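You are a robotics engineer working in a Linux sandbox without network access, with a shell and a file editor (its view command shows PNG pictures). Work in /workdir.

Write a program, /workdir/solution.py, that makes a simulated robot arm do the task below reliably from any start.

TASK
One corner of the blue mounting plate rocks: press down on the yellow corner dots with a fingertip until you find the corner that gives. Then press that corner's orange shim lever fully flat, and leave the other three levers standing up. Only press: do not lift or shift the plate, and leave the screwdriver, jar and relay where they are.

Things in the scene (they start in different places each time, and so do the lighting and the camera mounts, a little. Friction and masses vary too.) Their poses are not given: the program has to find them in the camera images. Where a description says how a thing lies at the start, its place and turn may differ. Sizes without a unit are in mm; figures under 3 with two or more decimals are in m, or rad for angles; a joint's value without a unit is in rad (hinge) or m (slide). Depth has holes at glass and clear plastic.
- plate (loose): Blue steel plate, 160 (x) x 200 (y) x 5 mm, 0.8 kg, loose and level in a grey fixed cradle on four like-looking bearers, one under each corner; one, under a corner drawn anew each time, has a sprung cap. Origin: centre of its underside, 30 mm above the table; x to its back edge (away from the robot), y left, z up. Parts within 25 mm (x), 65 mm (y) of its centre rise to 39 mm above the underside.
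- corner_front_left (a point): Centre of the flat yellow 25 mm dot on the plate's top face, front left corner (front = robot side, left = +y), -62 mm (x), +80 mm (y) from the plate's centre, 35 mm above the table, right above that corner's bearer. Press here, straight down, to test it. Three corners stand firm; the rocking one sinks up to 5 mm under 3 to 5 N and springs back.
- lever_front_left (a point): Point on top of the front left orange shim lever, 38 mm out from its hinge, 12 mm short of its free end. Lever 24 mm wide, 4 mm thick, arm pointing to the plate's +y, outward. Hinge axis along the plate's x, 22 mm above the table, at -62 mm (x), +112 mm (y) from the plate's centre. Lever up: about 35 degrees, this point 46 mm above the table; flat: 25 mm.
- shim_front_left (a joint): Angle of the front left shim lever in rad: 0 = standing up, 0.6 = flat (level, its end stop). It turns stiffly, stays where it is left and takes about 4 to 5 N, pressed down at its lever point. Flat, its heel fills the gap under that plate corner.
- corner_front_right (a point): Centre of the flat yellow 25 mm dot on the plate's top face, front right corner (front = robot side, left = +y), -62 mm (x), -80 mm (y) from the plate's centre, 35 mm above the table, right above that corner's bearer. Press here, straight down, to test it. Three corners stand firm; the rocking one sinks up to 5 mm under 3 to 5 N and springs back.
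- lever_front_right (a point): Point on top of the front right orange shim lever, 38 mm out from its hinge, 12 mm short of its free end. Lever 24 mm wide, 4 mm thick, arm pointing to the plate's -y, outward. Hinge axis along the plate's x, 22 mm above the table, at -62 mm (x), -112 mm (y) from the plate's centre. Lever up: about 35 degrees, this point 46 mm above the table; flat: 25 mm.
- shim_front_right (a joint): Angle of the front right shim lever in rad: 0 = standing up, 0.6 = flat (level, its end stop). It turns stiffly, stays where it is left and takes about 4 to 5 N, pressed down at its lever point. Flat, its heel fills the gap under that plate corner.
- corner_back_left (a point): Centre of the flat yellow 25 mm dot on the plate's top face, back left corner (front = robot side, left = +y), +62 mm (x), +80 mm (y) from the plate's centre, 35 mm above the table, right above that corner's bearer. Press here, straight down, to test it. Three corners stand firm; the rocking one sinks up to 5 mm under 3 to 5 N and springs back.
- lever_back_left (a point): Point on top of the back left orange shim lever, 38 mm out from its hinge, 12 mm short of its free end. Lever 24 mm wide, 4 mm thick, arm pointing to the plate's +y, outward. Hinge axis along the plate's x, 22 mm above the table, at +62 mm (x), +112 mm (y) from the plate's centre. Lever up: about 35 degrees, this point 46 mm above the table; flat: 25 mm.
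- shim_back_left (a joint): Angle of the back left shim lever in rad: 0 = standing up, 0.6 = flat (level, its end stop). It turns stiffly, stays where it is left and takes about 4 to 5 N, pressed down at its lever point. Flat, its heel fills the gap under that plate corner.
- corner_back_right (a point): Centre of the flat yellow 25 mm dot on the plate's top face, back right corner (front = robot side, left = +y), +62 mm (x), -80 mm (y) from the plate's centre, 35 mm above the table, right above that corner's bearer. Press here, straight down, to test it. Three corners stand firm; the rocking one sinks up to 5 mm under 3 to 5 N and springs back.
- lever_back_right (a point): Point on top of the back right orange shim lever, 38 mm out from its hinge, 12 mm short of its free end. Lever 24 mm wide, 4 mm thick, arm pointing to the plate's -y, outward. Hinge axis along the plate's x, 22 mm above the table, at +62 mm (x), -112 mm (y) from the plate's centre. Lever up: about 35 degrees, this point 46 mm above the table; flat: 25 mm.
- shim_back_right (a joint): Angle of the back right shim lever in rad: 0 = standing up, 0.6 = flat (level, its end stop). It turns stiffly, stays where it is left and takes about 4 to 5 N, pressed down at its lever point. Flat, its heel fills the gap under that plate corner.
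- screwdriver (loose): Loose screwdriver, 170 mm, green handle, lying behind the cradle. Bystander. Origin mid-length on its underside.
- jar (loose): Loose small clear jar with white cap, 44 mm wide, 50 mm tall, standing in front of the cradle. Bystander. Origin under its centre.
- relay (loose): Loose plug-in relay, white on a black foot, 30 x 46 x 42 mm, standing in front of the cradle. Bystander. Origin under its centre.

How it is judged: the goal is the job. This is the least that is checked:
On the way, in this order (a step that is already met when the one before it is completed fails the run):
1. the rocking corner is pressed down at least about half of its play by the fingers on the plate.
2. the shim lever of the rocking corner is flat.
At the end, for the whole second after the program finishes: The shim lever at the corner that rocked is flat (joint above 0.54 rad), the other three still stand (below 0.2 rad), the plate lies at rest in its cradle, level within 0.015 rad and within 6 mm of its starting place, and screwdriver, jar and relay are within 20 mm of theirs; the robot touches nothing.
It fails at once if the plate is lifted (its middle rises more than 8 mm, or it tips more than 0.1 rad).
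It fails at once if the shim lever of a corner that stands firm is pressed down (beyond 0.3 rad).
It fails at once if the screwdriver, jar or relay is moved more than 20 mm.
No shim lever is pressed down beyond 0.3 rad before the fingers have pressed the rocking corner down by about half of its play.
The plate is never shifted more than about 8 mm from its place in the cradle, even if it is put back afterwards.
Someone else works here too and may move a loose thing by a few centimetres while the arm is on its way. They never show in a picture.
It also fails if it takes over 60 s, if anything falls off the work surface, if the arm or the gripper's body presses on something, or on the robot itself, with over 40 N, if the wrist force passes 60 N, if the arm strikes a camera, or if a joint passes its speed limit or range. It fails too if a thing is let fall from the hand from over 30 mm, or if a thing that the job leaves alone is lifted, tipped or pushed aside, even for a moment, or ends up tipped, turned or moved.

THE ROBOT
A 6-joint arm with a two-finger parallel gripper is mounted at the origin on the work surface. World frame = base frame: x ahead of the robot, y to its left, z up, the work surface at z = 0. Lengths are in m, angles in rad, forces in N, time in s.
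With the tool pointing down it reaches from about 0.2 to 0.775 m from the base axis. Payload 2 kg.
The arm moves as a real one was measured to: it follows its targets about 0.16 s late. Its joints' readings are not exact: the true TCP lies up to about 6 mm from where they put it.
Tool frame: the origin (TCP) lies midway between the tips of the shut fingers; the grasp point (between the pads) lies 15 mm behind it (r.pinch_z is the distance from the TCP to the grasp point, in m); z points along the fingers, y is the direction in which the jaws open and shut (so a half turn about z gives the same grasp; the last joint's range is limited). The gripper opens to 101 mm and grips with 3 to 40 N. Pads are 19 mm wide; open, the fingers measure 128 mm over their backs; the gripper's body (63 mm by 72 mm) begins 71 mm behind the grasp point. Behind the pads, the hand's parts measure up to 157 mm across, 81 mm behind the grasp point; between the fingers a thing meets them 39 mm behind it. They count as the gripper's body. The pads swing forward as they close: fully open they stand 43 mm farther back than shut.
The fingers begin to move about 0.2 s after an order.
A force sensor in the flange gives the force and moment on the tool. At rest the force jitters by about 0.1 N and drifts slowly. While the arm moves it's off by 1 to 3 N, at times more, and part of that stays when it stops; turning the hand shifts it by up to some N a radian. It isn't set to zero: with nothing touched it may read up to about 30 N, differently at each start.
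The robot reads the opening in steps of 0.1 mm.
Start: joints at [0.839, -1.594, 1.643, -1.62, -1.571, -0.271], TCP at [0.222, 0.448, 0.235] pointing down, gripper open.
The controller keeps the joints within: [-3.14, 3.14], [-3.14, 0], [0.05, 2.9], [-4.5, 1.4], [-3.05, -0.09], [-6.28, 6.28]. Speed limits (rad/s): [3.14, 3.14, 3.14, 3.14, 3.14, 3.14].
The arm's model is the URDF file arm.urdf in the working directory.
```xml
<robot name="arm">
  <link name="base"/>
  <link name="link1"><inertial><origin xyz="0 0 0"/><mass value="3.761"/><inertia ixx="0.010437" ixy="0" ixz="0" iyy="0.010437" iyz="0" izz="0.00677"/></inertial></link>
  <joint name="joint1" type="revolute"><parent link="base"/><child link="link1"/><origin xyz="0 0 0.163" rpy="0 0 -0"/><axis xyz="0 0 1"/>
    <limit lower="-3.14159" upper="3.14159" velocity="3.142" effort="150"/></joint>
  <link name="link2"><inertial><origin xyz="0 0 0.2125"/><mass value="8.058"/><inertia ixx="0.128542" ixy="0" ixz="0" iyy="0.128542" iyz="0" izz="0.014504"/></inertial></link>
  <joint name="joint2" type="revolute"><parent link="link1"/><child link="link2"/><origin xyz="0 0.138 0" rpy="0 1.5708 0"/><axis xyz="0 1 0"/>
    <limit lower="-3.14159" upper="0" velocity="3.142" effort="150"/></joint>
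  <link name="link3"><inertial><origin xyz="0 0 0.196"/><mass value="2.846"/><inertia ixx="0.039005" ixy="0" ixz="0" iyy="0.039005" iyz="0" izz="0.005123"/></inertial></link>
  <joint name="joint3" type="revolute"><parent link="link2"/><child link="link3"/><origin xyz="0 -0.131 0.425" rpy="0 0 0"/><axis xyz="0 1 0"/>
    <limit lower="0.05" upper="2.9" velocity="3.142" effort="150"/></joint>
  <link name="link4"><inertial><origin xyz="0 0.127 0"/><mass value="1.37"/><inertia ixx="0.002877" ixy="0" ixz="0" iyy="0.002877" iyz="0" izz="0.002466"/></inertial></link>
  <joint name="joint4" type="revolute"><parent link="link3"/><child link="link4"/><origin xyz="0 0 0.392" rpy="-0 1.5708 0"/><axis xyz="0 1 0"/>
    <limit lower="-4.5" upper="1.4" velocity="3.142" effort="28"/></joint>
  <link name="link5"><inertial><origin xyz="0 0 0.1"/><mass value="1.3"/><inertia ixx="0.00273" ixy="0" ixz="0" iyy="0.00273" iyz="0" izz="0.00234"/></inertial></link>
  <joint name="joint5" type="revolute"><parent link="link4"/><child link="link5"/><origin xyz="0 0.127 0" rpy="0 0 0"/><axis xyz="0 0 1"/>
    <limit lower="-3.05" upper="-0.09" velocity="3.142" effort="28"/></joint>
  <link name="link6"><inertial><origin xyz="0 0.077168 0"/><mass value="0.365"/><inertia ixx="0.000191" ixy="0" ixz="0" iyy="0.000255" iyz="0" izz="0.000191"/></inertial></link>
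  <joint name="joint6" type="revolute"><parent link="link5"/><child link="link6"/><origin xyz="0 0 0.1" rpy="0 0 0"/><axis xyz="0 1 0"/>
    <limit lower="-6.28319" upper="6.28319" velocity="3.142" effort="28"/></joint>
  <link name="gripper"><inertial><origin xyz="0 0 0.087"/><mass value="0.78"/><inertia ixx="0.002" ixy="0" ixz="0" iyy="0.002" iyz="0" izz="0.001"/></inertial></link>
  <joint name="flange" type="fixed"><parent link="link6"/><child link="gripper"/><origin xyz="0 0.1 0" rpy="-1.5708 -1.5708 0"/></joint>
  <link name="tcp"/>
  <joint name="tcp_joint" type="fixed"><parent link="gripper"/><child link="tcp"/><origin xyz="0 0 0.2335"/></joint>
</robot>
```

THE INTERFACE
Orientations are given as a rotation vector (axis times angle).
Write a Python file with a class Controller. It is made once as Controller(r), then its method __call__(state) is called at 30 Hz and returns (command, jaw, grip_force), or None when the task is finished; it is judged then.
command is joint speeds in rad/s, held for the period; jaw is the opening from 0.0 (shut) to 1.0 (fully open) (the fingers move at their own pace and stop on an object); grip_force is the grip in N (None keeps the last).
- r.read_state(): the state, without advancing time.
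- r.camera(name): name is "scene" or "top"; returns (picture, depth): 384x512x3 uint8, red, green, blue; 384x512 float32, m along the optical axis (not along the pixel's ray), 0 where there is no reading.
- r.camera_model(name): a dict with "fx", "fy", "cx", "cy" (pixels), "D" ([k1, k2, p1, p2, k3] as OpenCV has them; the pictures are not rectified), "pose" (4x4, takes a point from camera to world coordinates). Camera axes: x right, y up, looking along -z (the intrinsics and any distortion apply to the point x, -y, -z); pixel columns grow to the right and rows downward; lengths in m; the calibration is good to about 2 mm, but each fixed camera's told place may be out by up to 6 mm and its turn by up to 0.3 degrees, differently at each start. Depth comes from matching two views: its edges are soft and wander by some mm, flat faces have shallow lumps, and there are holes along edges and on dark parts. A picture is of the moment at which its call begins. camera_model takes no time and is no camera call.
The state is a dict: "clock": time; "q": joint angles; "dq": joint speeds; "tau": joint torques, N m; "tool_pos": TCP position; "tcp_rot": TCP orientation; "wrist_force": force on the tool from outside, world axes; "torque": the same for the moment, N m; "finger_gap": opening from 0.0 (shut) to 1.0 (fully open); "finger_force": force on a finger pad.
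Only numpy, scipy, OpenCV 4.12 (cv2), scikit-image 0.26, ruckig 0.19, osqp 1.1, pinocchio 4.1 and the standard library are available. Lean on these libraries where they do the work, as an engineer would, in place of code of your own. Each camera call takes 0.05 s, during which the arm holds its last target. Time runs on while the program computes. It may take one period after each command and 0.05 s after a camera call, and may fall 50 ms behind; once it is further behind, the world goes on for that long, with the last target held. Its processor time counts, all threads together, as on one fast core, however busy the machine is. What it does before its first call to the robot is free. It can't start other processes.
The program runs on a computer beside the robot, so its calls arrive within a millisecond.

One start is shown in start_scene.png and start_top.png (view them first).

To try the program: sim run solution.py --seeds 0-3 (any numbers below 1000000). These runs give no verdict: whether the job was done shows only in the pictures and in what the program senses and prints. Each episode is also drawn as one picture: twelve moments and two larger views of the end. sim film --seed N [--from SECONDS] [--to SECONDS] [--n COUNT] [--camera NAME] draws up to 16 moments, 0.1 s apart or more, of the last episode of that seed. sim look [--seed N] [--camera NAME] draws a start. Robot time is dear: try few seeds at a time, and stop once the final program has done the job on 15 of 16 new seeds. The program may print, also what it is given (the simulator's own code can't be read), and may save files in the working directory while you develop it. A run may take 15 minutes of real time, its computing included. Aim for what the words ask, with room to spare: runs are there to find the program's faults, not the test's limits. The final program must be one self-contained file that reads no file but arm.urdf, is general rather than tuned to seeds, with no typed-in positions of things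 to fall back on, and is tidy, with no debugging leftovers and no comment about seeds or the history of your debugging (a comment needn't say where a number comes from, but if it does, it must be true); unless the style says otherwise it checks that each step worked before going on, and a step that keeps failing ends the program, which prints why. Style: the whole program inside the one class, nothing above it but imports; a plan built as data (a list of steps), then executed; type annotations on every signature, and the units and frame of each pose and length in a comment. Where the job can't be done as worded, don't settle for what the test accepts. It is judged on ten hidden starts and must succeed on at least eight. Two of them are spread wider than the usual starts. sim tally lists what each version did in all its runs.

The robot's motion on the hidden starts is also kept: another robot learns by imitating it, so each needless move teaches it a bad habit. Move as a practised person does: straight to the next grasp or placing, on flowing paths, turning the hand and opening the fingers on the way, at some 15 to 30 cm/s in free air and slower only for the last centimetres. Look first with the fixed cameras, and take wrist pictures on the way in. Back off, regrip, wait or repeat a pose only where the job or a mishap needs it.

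View /workdir/start_scene.png

View /workdir/start_top.png

```bash
cd /workdir; ls -la; sim --help; sim run --help; sim look --help; sim film --help; nproc; python3 -V
```

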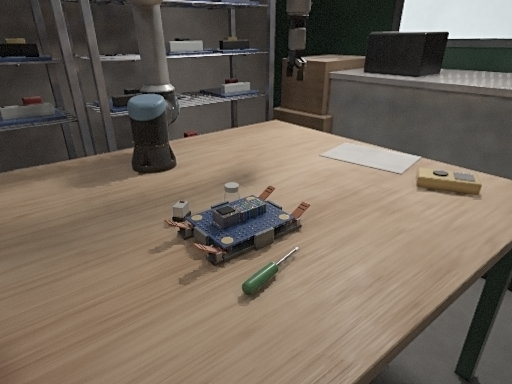

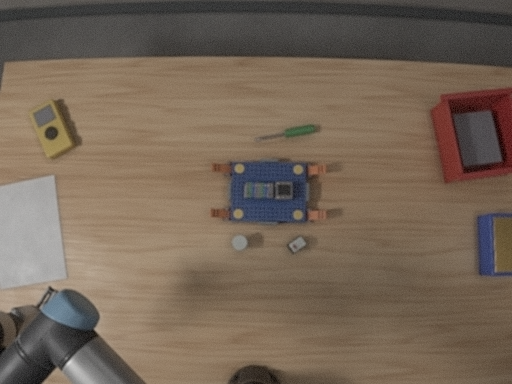

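```text
total 548
drwxr-xr-x  3 agent agent   4096 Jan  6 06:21 .
drwxr-xr-x 23 root  root    4096 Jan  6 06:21 ..
-rw-r--r--  1 agent agent   2854 Jan  1  1970 arm.urdf
drwxr-xr-x  2 agent agent   4096 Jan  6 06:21 pics
-rw-r--r--  1 agent agent 265825 Jan  1  1970 start_scene.png
-rw-r--r--  1 agent agent 276146 Jan  1  1970 start_top.png
usage: sim [-h] {run,look,film,tally} ...

positional arguments:
  {run,look,film,tally}

options:
  -h, --help            show this help message and exit
usage: sim run [-h] [--seeds SEEDS] [--film] program

positional arguments:
  program

options:
  -h, --help     show this help message and exit
  --seeds SEEDS
  --film
usage: sim look [-h] [--seed SEED] [--camera CAMERA]

options:
  -h, --help       show this help message and exit
  --seed SEED
  --camera CAMERA
usage: sim film [-h] [--seed SEED] [--from START] [--to STOP] [--n N]
                [--camera CAMERA]

options:
  -h, --help       show this help message and exit
  --seed SEED
  --from START
  --to STOP
  --n N
  --camera CAMERA
4
Python 3.13.15
```

```bash
cd /workdir; mkdir -p data; cat > grab.py <<'E'
import numpy as np, pickle, os, time
class Controller:
    def __init__(s,r):
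        s.r=r
        d={}
        for c in ('top','scene'):
            d[c]=[r.camera(c) for _ in range(2)]; d[c+'_m']=r.camera_model(c)
        d['s']=r.read_state()
        n=len(os.listdir('data'))
        pickle.dump(d,open(f'data/g{time.time_ns()}.pkl','wb'))
        print(d['top_m'],d['scene_m'],d['s'],r.pinch_z,[a for a in dir(r) if a[0]!='_'])
    def __call__(s,st): return None
E
sim run grab.py --seeds 0-7; ls data pics
```

```text
seed 0: ran (1.5 s)
  peaks (forces smoothed over 0.04 s; joint_speed as a share of its limit): {'wrist_N': 0.02, 'joint_speed': 0.0}
  printed:
    {'fx': 439.86714074787005, 'fy': 439.86714074787005, 'cx': 255.3709831272617, 'cy': 195.49190772630817, 'D': array([-0.14766501,  0.        ,  0.        ,  0.        ,  0.        ]), 'pose': array([[-7.32305310e-03,  9.89867755e-01, -1.41803389e-01,
             3.66834119e-01],
           [-9.99971450e-01, -6.98480244e-03,  2.88295875e-03,
            -4.22900755e-05],
           [ 1.86327925e-03,  1.41820452e-01,  9.89890644e-01,
             1.18860300e+00],
           [ 0.00000000e+00,  0.00000000e+00,  0.00000000e+00,
             1.00000000e+00]])} {'fx': 347.12824559714426, 'fy': 347.12824559714426, 'cx': 250.6478268574703, 'cy': 197.35243599773548, 'D': array([0.03739145, 0.        , 0.        , 0.        , 0.        ]), 'pose': array([[ 0.61243171, -0.38623854,  0.68974429,  1.08508812],
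           [ 0.7905167 ,  0.29560307, -0.53637876, -0.43110973],
           [ 0.00327962,  0.87374974,  0.48636471,  0.45350596],
           [ 0.        ,  0.        ,  0.        ,  1.        ]])} {'clock': 0.2, 'q': array([ 0.838692, -1.5939  ,  1.6434  , -1.6203  , -1.5708  , -0.271296]), 'dq': array([-1.89995142e-03,  2.26559554e-05,  4.68971116e-04,  1.18130061e-03,
           -1.23894916e-03,  3.62804887e-04]), 'tau': array([  0.04446117, -21.6982548 , -22.49635676,  -2.3801789 ,
             0.03851613,  -0.06369223]), 'tool_pos': array([0.22232348, 0.44784553, 0.23499387]), 'tcp_rot': array([2.67004879e+00, 1.65542386e+00, 7.15423998e-06]), 'wrist_force': array([  3.73145253,   7.54919882, -13.18783167]), 'torque': array([ 0.17372921, -0.22856611, -0.08779902]), 'finger_force': 0.0, 'finger_gap': 0.9997222222222222} 0.015 ['MotionError', 'camera', 'camera_model', 'pinch_z', 'read_state']
seed 1: ran (1.5 s)
  peaks (forces smoothed over 0.04 s; joint_speed as a share of its limit): {'wrist_N': 0.02, 'joint_speed': 0.0}
  printed:
    {'fx': 439.86714074787005, 'fy': 439.86714074787005, 'cx': 255.3709831272617, 'cy': 195.49190772630817, 'D': array([-0.14766501,  0.        ,  0.        ,  0.        ,  0.        ]), 'pose': array([[-2.03076590e-02,  9.88530242e-01, -1.49651459e-01,
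             3.48439225e-01],
           [-9.99790317e-01, -2.04726443e-02,  4.38170422e-04,
             1.02115815e-02],
           [-2.63061637e-03,  1.49628978e-01,  9.88738716e-01,
             1.21031474e+00],
           [ 0.00000000e+00,  0.00000000e+00,  0.00000000e+00,
             1.00000000e+00]])} {'fx': 347.12824559714426, 'fy': 347.12824559714426, 'cx': 250.6478268574703, 'cy': 197.35243599773548, 'D': array([0.03739145, 0.        , 0.        , 0.        , 0.        ]), 'pose': array([[ 0.63317185, -0.34836787,  0.69118249,  1.08829001],
           [ 0.77397897,  0.276812  , -0.56950125, -0.45477997],
           [ 0.00706833,  0.89555287,  0.44489897,  0.41668995],
           [ 0.        ,  0.        ,  0.        ,  1.        ]])} {'clock': 0.2, 'q': array([ 0.838692, -1.5939  ,  1.6434  , -1.6203  , -1.5708  , -0.271296]), 'dq': array([-0.00046407, -0.00074578, -0.00211835, -0.00045214, -0.00035094,
           -0.00014777]), 'tau': array([-9.50969600e-03, -2.16518755e+01, -2.25367522e+01, -2.39838425e+00,
            2.99319309e-02, -5.04515498e-03]), 'tool_pos': array([0.22232348, 0.44784553, 0.23499387]), 'tcp_rot': array([2.67004879e+00, 1.65542386e+00, 7.15423998e-06]), 'wrist_force': array([ 0.95849274, -7.56052318, -3.56695787]), 'torque': array([-0.07971789,  0.03048843, -0.09417205]), 'finger_force': 0.0, 'finger_gap': 0.9997222222222222} 0.015 ['MotionError', 'camera', 'camera_model', 'pinch_z', 'read_state']
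seed 2: ran (1.5 s)
  peaks (forces smoothed over 0.04 s; joint_speed as a share of its limit): {'wrist_N': 0.02, 'joint_speed': 0.0}
  printed:
    {'fx': 439.86714074787005, 'fy': 439.86714074787005, 'cx': 255.3709831272617, 'cy': 195.49190772630817, 'D': array([-0.14766501,  0.        ,  0.        ,  0.        ,  0.        ]), 'pose': array([[ 0.01204903,  0.9893136 , -0.14530459,  0.359706  ],
           [-0.9995615 ,  0.01584764,  0.02501328,  0.02668609],
           [ 0.02704871,  0.14493949,  0.98907073,  1.21719382],
           [ 0.        ,  0.        ,  0.        ,  1.        ]])} {'fx': 347.12824559714426, 'fy': 347.12824559714426, 'cx': 250.6478268574703, 'cy': 197.35243599773548, 'D': array([0.03739145, 0.        , 0.        , 0.        , 0.        ]), 'pose': array([[ 0.60018924, -0.37257802,  0.70778421,  1.10379781],
           [ 0.79952764,  0.3048872 , -0.51749334, -0.42356578],
           [-0.02298771,  0.87648697,  0.48087644,  0.43835406],
           [ 0.        ,  0.        ,  0.        ,  1.        ]])} {'clock': 0.2, 'q': array([ 0.838692, -1.5939  ,  1.6434  , -1.6203  , -1.5708  , -0.271308]), 'dq': array([-0.0028629 ,  0.00292744, -0.00071961,  0.00161773,  0.00316061,
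           -0.00117054]), 'tau': array([ -0.03175607, -21.64121453, -22.51673382,  -2.37243933,
            -0.05077273,   0.026388  ]), 'tool_pos': array([0.22232348, 0.44784553, 0.23499387]), 'tcp_rot': array([2.67003886e+00, 1.65543988e+00, 7.15421643e-06]), 'wrist_force': array([ -0.49653178,  -2.96684736, -11.41211691]), 'torque': array([ 0.11827849,  0.14854257, -0.04927293]), 'finger_force': 0.0, 'finger_gap': 0.9997222222222222} 0.015 ['MotionError', 'camera', 'camera_model', 'pinch_z', 'read_state']
seed 3: ran (1.5 s)
  peaks (forces smoothed over 0.04 s; joint_speed as a share of its limit): {'wrist_N': 0.02, 'joint_speed': 0.0}
  printed:
    {'fx': 439.86714074787005, 'fy': 439.86714074787005, 'cx': 255.3709831272617, 'cy': 195.49190772630817, 'D': array([-0.14766501,  0.        ,  0.        ,  0.        ,  0.        ]), 'pose': array([[ 0.02327986,  0.99298192, -0.1159524 ,  0.37378721],
           [-0.99970101,  0.02225445, -0.01013028,  0.01068731],
           [-0.00747873,  0.11615356,  0.99320311,  1.21588214],
           [ 0.        ,  0.        ,  0.        ,  1.        ]])} {'fx': 347.12824559714426, 'fy': 347.12824559714426, 'cx': 250.6478268574703, 'cy': 197.35243599773548, 'D': array([0.03739145, 0.        , 0.        , 0.        , 0.        ]), 'pose': array([[ 0.60829319, -0.37883545,  0.69746907,  1.10362027],
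           [ 0.79369264,  0.29653112, -0.5311509 , -0.44039354],
           [-0.00560249,  0.87667154,  0.48105677,  0.44055011],
           [ 0.        ,  0.        ,  0.        ,  1.        ]])} {'clock': 0.2, 'q': array([ 0.838704, -1.5939  ,  1.6434  , -1.6203  , -1.5708  , -0.271296]), 'dq': array([ 0.00149194, -0.0010145 , -0.00047477,  0.00075463, -0.00148986,
           -0.00183299]), 'tau': array([ 3.54620286e-03, -2.18063089e+01, -2.24388077e+01, -2.36520273e+00,
            1.30271495e-02,  9.65216600e-02]), 'tool_pos': array([0.2223181 , 0.44784819, 0.23499387]), 'tcp_rot': array([2.67003886e+00, 1.65543988e+00, 7.15426352e-06]), 'wrist_force': array([ 3.7148778 , -0.17237453,  0.58639312]), 'torque': array([ 0.00243525, -0.05528629, -0.02533551]), 'finger_force': 0.0, 'finger_gap': 0.9997222222222222} 0.015 ['MotionError', 'camera', 'camera_model', 'pinch_z', 'read_state']
seed 4: ran (1.5 s)
  peaks (forces smoothed over 0.04 s; joint_speed as a share of its limit): {'wrist_N': 0.02, 'joint_speed': 0.0}
  printed:
    {'fx': 439.86714074787005, 'fy': 439.86714074787005, 'cx': 255.3709831272617, 'cy': 195.49190772630817, 'D': array([-0.14766501,  0.        ,  0.        ,  0.        ,  0.        ]), 'pose': array([[ 0.01317616,  0.98799216, -0.15394115,  0.35098735],
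           [-0.99978281,  0.01053124, -0.01798427, -0.00211575],
           [-0.01614712,  0.15414468,  0.98791634,  1.21138486],
           [ 0.        ,  0.        ,  0.        ,  1.        ]])} {'fx': 347.12824559714426, 'fy': 347.12824559714426, 'cx': 250.6478268574703, 'cy': 197.35243599773548, 'D': array([0.03739145, 0.        , 0.        , 0.        , 0.        ]), 'pose': array([[ 0.60051515, -0.35678949,  0.71559962,  1.10028907],
           [ 0.79950857,  0.28240563, -0.53012556, -0.4154024 ],
           [-0.01294613,  0.89047645,  0.45484512,  0.44062788],
           [ 0.        ,  0.        ,  0.        ,  1.        ]])} {'clock': 0.2, 'q': array([ 0.838692, -1.5939  ,  1.6434  , -1.6203  , -1.5708  , -0.271308]), 'dq': array([ 0.0018468 ,  0.00070176,  0.00245428, -0.00107817,  0.00057213,
            0.00118471]), 'tau': array([ 6.02352222e-02, -2.16771821e+01, -2.25705177e+01, -2.37020853e+00,
            1.21239520e-02, -4.94336798e-02]), 'tool_pos': array([0.22232348, 0.44784553, 0.23499387]), 'tcp_rot': array([2.67003886e+00, 1.65543988e+00, 7.15421643e-06]), 'wrist_force': array([-8.99132303, -0.85326274, -3.05139856]), 'torque': array([ 0.00742102,  0.30239021, -0.10151377]), 'finger_force': 0.0, 'finger_gap': 0.9997222222222222} 0.015 ['MotionError', 'camera', 'camera_model', 'pinch_z', 'read_state']
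seed 5: ran (1.5 s)
  peaks (forces smoothed over 0.04 s; joint_speed as a share of its limit): {'wrist_N': 0.02, 'joint_speed': 0.0}
  printed:
    {'fx': 439.86714074787005, 'fy': 439.86714074787005, 'cx': 255.3709831272617, 'cy': 195.49190772630817, 'D': array([-0.14766501,  0.        ,  0.        ,  0.        ,  0.        ]), 'pose': array([[-0.01605281,  0.99049638, -0.1365988 ,  0.36020883],
           [-0.99973256, -0.01362554,  0.01868591,  0.02145603],
           [ 0.01664709,  0.13686223,  0.9904502 ,  1.20007169],
           [ 0.        ,  0.        ,  0.        ,  1.        ]])} {'fx': 347.12824559714426, 'fy': 347.12824559714426, 'cx': 250.6478268574703, 'cy': 197.35243599773548, 'D': array([0.03739145, 0.        , 0.        , 0.        , 0.        ]), 'pose': array([[ 0.6201228 , -0.37504933,  0.68904696,  1.09152803],
           [ 0.78432028,  0.277347  , -0.5549057 , -0.44403292],
           [ 0.0170119 ,  0.88454318,  0.466148  ,  0.44088796],
           [ 0.        ,  0.        ,  0.        ,  1.        ]])} {'clock': 0.2, 'q': array([ 0.838704, -1.5939  ,  1.6434  , -1.6203  , -1.5708  , -0.271296]), 'dq': array([-0.00071982, -0.00076746,  0.00154645, -0.00187325,  0.0024178 ,
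            0.00156816]), 'tau': array([-8.96152318e-02, -2.16785617e+01, -2.25526506e+01, -2.44173373e+00,
            1.16756199e-02, -6.91860172e-04]), 'tool_pos': array([0.2223181 , 0.44784819, 0.23499387]), 'tcp_rot': array([2.67003886e+00, 1.65543988e+00, 7.15426352e-06]), 'wrist_force': array([ 1.54781899, -9.12551842, -1.55580771]), 'torque': array([-0.54454799, -0.17691082,  0.38756541]), 'finger_force': 0.0, 'finger_gap': 0.9997222222222222} 0.015 ['MotionError', 'camera', 'camera_model', 'pinch_z', 'read_state']
seed 6: ran (1.5 s)
  peaks (forces smoothed over 0.04 s; joint_speed as a share of its limit): {'wrist_N': 0.02, 'joint_speed': 0.0}
  printed:
    {'fx': 439.86714074787005, 'fy': 439.86714074787005, 'cx': 255.3709831272617, 'cy': 195.49190772630817, 'D': array([-0.14766501,  0.        ,  0.        ,  0.        ,  0.        ]), 'pose': array([[ 1.04379971e-02,  9.92035694e-01, -1.25523827e-01,
             3.87083099e-01],
           [-9.99945084e-01,  1.04730516e-02, -3.80667930e-04,
            -4.49545299e-03],
           [ 9.36981333e-04,  1.25520907e-01,  9.92090532e-01,
             1.20241082e+00],
           [ 0.00000000e+00,  0.00000000e+00,  0.00000000e+00,
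             1.00000000e+00]])} {'fx': 347.12824559714426, 'fy': 347.12824559714426, 'cx': 250.6478268574703, 'cy': 197.35243599773548, 'D': array([0.03739145, 0.        , 0.        , 0.        , 0.        ]), 'pose': array([[ 0.62507181, -0.37100386,  0.68676151,  1.08703115],
           [ 0.78054915,  0.2910989 , -0.55317669, -0.43863847],
           [ 0.00531516,  0.88182627,  0.47154447,  0.44651612],
           [ 0.        ,  0.        ,  0.        ,  1.        ]])} {'clock': 0.2, 'q': array([ 0.838704, -1.5939  ,  1.6434  , -1.6203  , -1.5708  , -0.271296]), 'dq': array([-0.00037725, -0.00039778, -0.00098828,  0.00095696,  0.00211922,
            0.00190941]), 'tau': array([ 1.89493901e-01, -2.17540637e+01, -2.24003118e+01, -2.34911945e+00,
           -4.61675149e-02, -1.66295572e-02]), 'tool_pos': array([0.2223181 , 0.44784819, 0.23499387]), 'tcp_rot': array([2.67003886e+00, 1.65543988e+00, 7.15426352e-06]), 'wrist_force': array([-3.76115538, 10.07825825,  0.79547721]), 'torque': array([0.26102963, 0.11597116, 0.02786868]), 'finger_force': 0.0, 'finger_gap': 0.9997222222222222} 0.015 ['MotionError', 'camera', 'camera_model', 'pinch_z', 'read_state']
seed 7: ran (1.5 s)
  peaks (forces smoothed over 0.04 s; joint_speed as a share of its limit): {'wrist_N': 0.02, 'joint_speed': 0.0}
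  printed:
    {'fx': 439.86714074787005, 'fy': 439.86714074787005, 'cx': 255.3709831272617, 'cy': 195.49190772630817, 'D': array([-0.14766501,  0.        ,  0.        ,  0.        ,  0.        ]), 'pose': array([[ 0.02869326,  0.98749632, -0.15500875,  0.34753451],
           [-0.99950491,  0.02634125, -0.01720656,  0.00135643],
           [-0.01290829,  0.15542572,  0.98776324,  1.19307386],
           [ 0.        ,  0.        ,  0.        ,  1.        ]])} {'fx': 347.12824559714426, 'fy': 347.12824559714426, 'cx': 250.6478268574703, 'cy': 197.35243599773548, 'D': array([0.03739145, 0.        , 0.        , 0.        , 0.        ]), 'pose': array([[ 0.63814717, -0.33626221,  0.69260083,  1.07741483],
           [ 0.76946877,  0.30915406, -0.55887529, -0.44656106],
           [-0.02619172,  0.88957939,  0.45602906,  0.41562567],
           [ 0.        ,  0.        ,  0.        ,  1.        ]])} {'clock': 0.2, 'q': array([ 0.838692, -1.5939  ,  1.6434  , -1.6203  , -1.5708  , -0.271296]), 'dq': array([ 0.00277249, -0.00041578, -0.00070956, -0.00056679, -0.00073137,
            0.00110033]), 'tau': array([ 6.87050038e-03, -2.15551743e+01, -2.25091674e+01, -2.41374108e+00,
            4.07496064e-02, -5.12200749e-02]), 'tool_pos': array([0.22232348, 0.44784553, 0.23499387]), 'tcp_rot': array([2.67004879e+00, 1.65542386e+00, 7.15423998e-06]), 'wrist_force': array([ 2.11659791, -7.60962638,  0.89482431]), 'torque': array([-0.15502783, -0.04476232, -0.00065379]), 'finger_force': 0.0, 'finger_gap': 0.9997222222222222} 0.015 ['MotionError', 'camera', 'camera_model', 'pinch_z', 'read_state']
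8 run
data:
g1799216549612659793.pkl
g1799216549844537357.pkl
g1799216550038894517.pkl
g1799216550094445417.pkl
g1799216558051218402.pkl
g1799216558738151156.pkl
g1799216558803365513.pkl
g1799216559514783879.pkl

pics:
```

```bash
cd /workdir; cat > v.py <<'E'
import pickle,glob,cv2,numpy as np
D=[pickle.load(open(f,'rb')) for f in sorted(glob.glob('data/g*'))]
a=[cv2.resize(d['top'][0][0][100:280,170:370],None,fx=2.4,fy=2.4,interpolation=cv2.INTER_CUBIC) for d in D]
cv2.imwrite('t.png',np.vstack([np.hstack(a[:4]),np.hstack(a[4:])])[...,::-1])
a=[cv2.resize(d['scene'][0][0][140:320,140:340],None,fx=2.4,fy=2.4,interpolation=cv2.INTER_CUBIC) for d in D]
cv2.imwrite('s.png',np.vstack([np.hstack(a[:4]),np.hstack(a[4:])])[...,::-1])
E
python3 v.py
```

View /workdir/t.png

View /workdir/s.png

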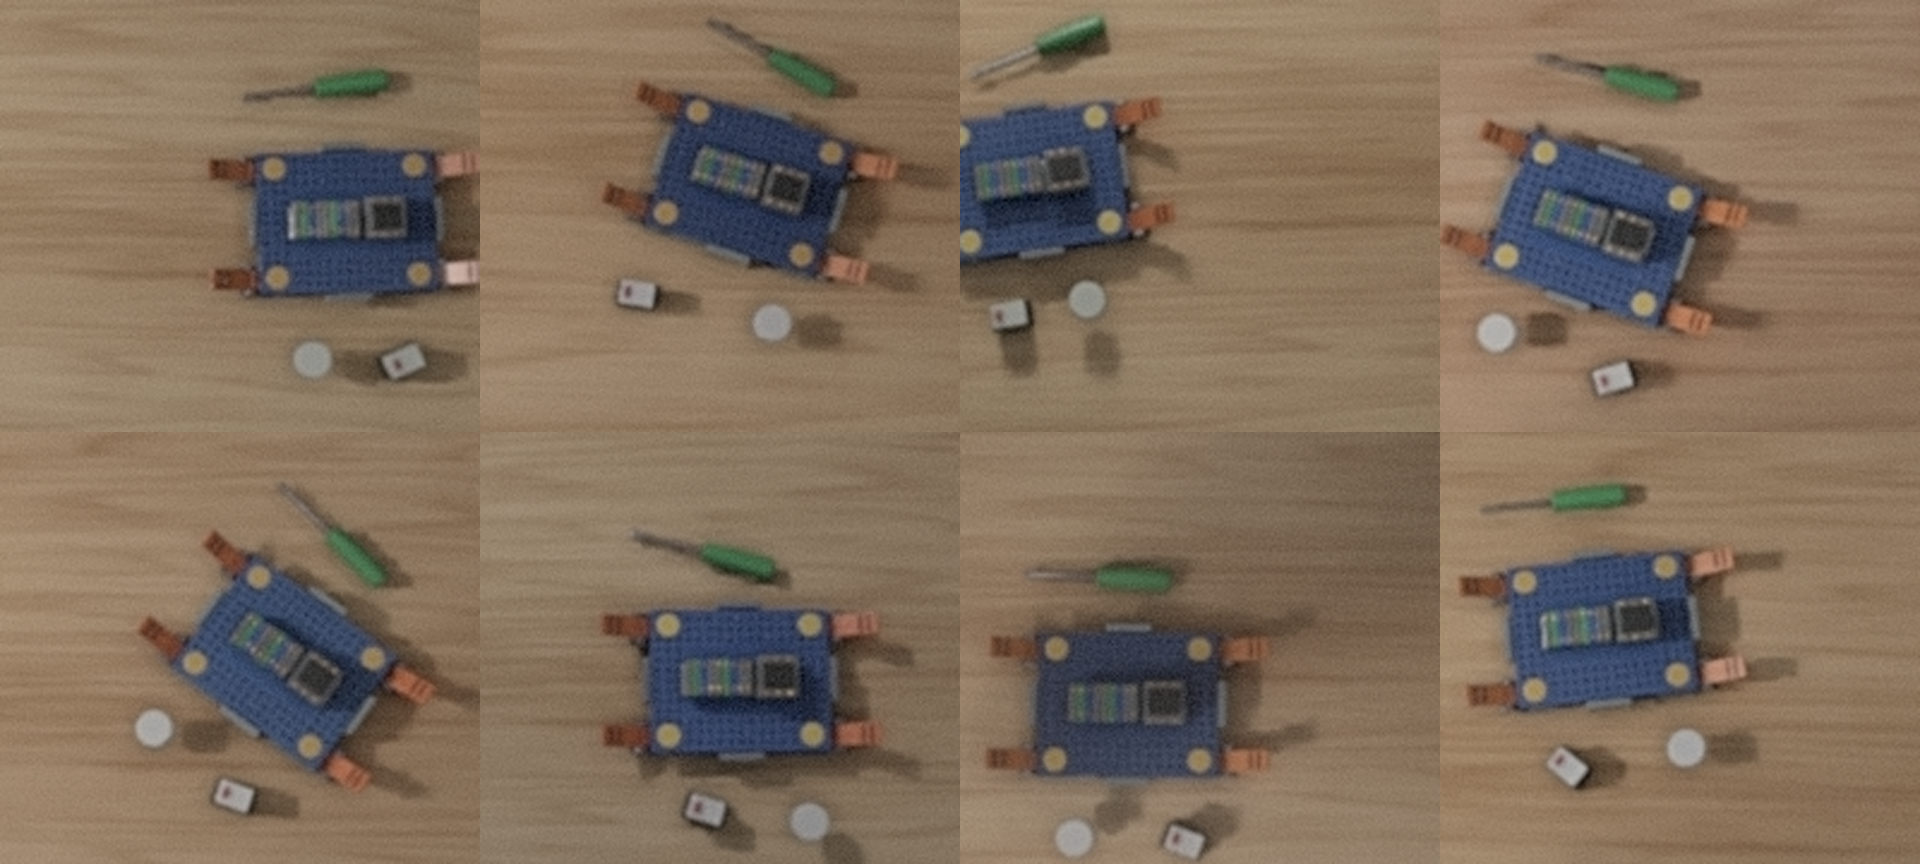

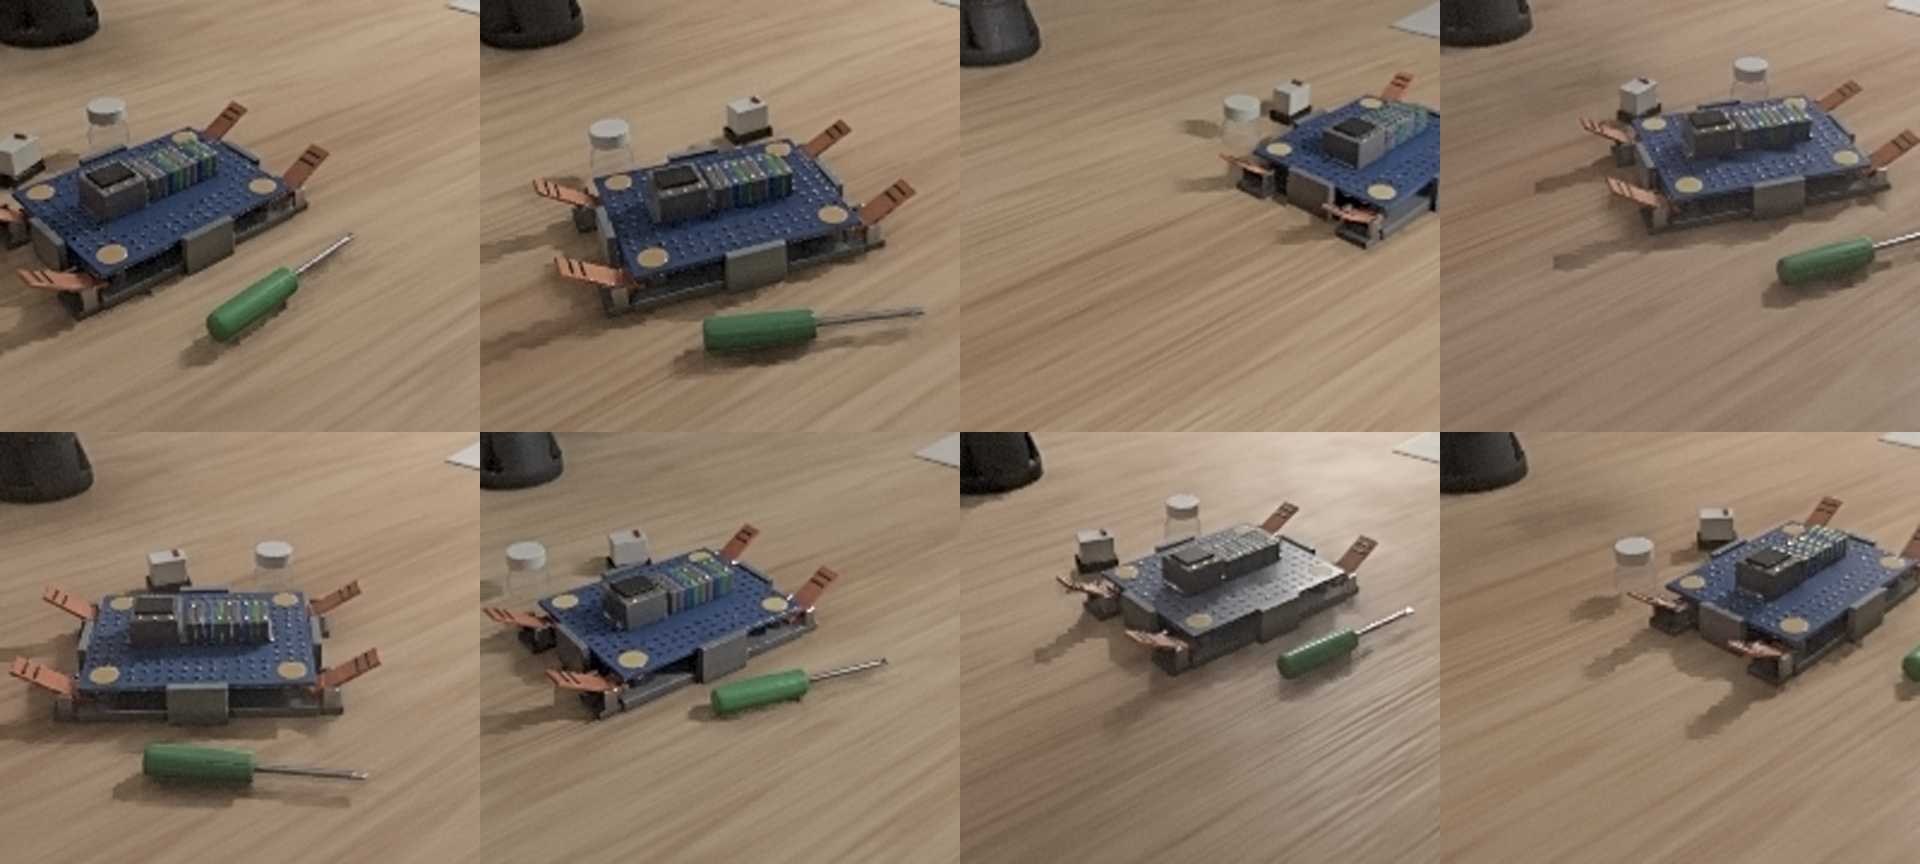

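```bash
cd /workdir; cat > p.py <<'E'
import pickle,glob,cv2,numpy as np,time,itertools
from skimage.feature import peak_local_max
D=[pickle.load(open(f,'rb')) for f in sorted(glob.glob('data/g*'))]
DOTS=np.array([[-.062,.08],[-.062,-.08],[.062,-.08],[.062,.08]])
def proj(m,P):
    c=(P-m['pose'][:3,3])@m['pose'][:3,:3]*[1,-1,-1]
    n=c[...,:2]/c[...,2:]
    r2=(n**2).sum(-1,keepdims=True)
    return (n*(1+m['D'][0]*r2)*[m['fx'],m['fy']]+[m['cx'],m['cy']]).astype(np.float32)
S=.002
G=np.stack(np.meshgrid(np.arange(.15,.85,S),np.arange(-.45,.45,S),[.035],indexing='ij'),-1)[:,:,0]
out=[]
for d in D:
  res={}
  for c in('top','scene'):
    m=d[c+'_m'];im,dep=d[c][0]
    o=cv2.remap(im,proj(m,G),None,cv2.INTER_LINEAR).astype(np.float32)
    y=(o[...,0]+o[...,1])/2-o[...,2]
    rr=np.hypot(*np.mgrid[-10:11,-10:11])*S
    k=(rr<.0115)/(rr<.0115).sum()-((rr>.0135)&(rr<.018))/((rr>.0135)&(rr<.018)).sum()
    R=cv2.filter2D(y,-1,k)
    pk=peak_local_max(R,min_distance=8,num_peaks=12)
    P=[]
    for i,j in pk:
        f=lambda a,b,c:.5*(a-c)/(a-2*b+c)
        P.append(G[i,j,:2]+S*np.array([f(*R[i-1:i+2,j]),f(*R[i,j-1:j+2])]))
    res[c]=(np.array(P),R[tuple(pk.T)])
    print(c,np.round(res[c][1]))
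    out.append(o[80:280,100:350].astype(np.uint8))
    # table depth
    T=G[::5,::5].copy();T[...,2]=0
    uv=proj(m,T);dd=cv2.remap(dep,uv,None,cv2.INTER_NEAREST)
    ex=-((T-m['pose'][:3,3])@m['pose'][:3,2]);ok=dd>0
    z=(m['pose'][2,3]*(1-dd/ex));ok&=abs(z)<.02
    A=np.c_[T[ok][:,:2]-[.52,0],np.ones(ok.sum())]
    print('   table',np.round(np.linalg.lstsq(A,z[ok],rcond=None)[0]*1000,1), z[ok].std())
  t=res['top'][0][:4]
  print(np.round(t.mean(0),3),np.round(sorted(np.linalg.norm(a-b)*1000 for a,b in itertools.combinations(t,2)),1))
  s=res['scene'][0]
  print([np.round((s[np.argmin(np.linalg.norm(s-p,axis=1))]-p)*1000,1).tolist() for p in t]);print()
cv2.imwrite('t.png',cv2.resize(np.vstack([np.hstack(out[i:i+4]) for i in range(0,16,4)])[...,::-1],None,fx=1.5,fy=1.5))
E
python3 p.py
```

View /workdir/t.png

```text
top [42. 40. 39. 37. 15. 14. 14. 14. 13. 12. 11. 11.]
   table [-0.6 -3.4  5. ] 0.002875356766789647
scene [44. 32. 32. 18. 16. 13. 10. 10.  9.  8.  8.  8.]
   table [ 2.6 -3.5 -2.3] 0.003049367999718445
[ 0.526 -0.136] [121.9 122.  159.1 159.2 200.4 200.6]
[[2.3, 1.3], [1.8, 2.1], [2.2, 3.0], [1.6, 3.4]]

top [41. 39. 37. 35. 16. 16. 16. 16. 15. 12. 12. 11.]
   table [2.3 0.5 6.9] 0.0027519652162172974
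scene [43. 37. 29. 23. 16. 13. 13. 12. 11. 10. 10.  9.]
   table [ 1.5  2.7 -1.9] 0.0029408767813024627
[ 0.59  -0.075] [122.3 122.3 159.3 159.5 200.9 201. ]
[[-6.4, 0.6], [-4.7, 2.5], [-6.3, 2.5], [-5.2, 2.7]]

top [44. 44. 41. 40. 19. 18. 17. 16. 15. 15. 15. 14.]
   table [-1.3  4.3  0.5] 0.00318154656640313
scene [39. 26. 25. 14. 14. 10.  9.  9.  9.  8.  8.  8.]
   table [ 2.   2.2 -0.9] 0.002834765352758933
[0.588 0.16 ] [121.5 121.5 158.2 158.5 199.6 199.6]
[[9.8, -13.6], [9.8, -13.6], [9.3, -12.6], [8.5, -12.4]]

top [53. 53. 50. 49. 22. 22. 22. 20. 20. 19. 18. 16.]
   table [-0.3  1.2  2.4] 0.00282019970336328
scene [33. 25. 24. 13. 10. 10.  9.  9.  7.  7.  7.  7.]
   table [-3.3  3.   8.5] 0.0020618502575832955
[0.536 0.054] [121.9 122.5 158.9 159.1 200.5 200.6]
[[-18.7, 6.2], [-17.7, 7.9], [-14.8, 6.5], [-15.3, 4.0]]

top [45. 44. 42. 40. 19. 19. 17. 17. 15. 14. 12. 12.]
   table [ 0.3  1.8 -8.2] 0.003885344905229344
scene [38. 36. 24. 20. 15. 12. 12. 12. 11. 10.  9.  8.]
   table [-2.4 -2.2  5. ] 0.0022777763083276863
[ 0.537 -0.069] [121.2 121.3 157.8 158.  199.1 199.1]
[[-8.6, 1.7], [-11.3, -0.4], [-5.6, 1.1], [-7.6, -1.9]]

top [47. 45. 44. 42. 18. 18. 18. 16. 16. 15. 15. 14.]
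   table [-0.9  1.1 -0.9] 0.003093060895380848
scene [44. 32. 29. 16. 14. 11. 11. 11.  9.  9.  9.  9.]
   table [-1.3 -4.2  0.8] 0.0028653199424983978
[ 0.5   -0.061] [121.5 121.6 158.2 158.4 199.4 199.7]
[[-3.9, -1.1], [-0.1, -1.1], [-1.0, -2.4], [0.9, -1.9]]

top [37. 34. 33. 32. 17. 13. 12. 11. 11. 10. 10. 10.]
   table [ 1.1 -2.  -0.4] 0.003086467328729526
scene [17. 17.  7.  6.  6.  6.  6.  6.  6.  5.  5.  5.]
   table [2.8 1.4 2.9] 0.002531151537311013
[0.488 0.038] [121.8 122.2 158.7 158.7 200.1 200.2]
[[-1.2, 1.6], [3.7, 42.9], [0.1, 3.0], [0.3, 1.8]]

top [49. 48. 45. 43. 20. 20. 19. 18. 16. 15. 14. 14.]
   table [ 4.6 -0.1 -2. ] 0.0033085695931754514
scene [33. 24. 18. 13.  9.  8.  8.  8.  7.  7.  7.  6.]
   table [-1.2  0.1  3.9] 0.002159517582716678
[0.567 0.073] [121.6 121.7 158.5 158.5 199.8 199.8]
[[-3.4, 7.0], [-7.0, 7.7], [-4.8, 8.1], [-5.5, 7.1]]
```

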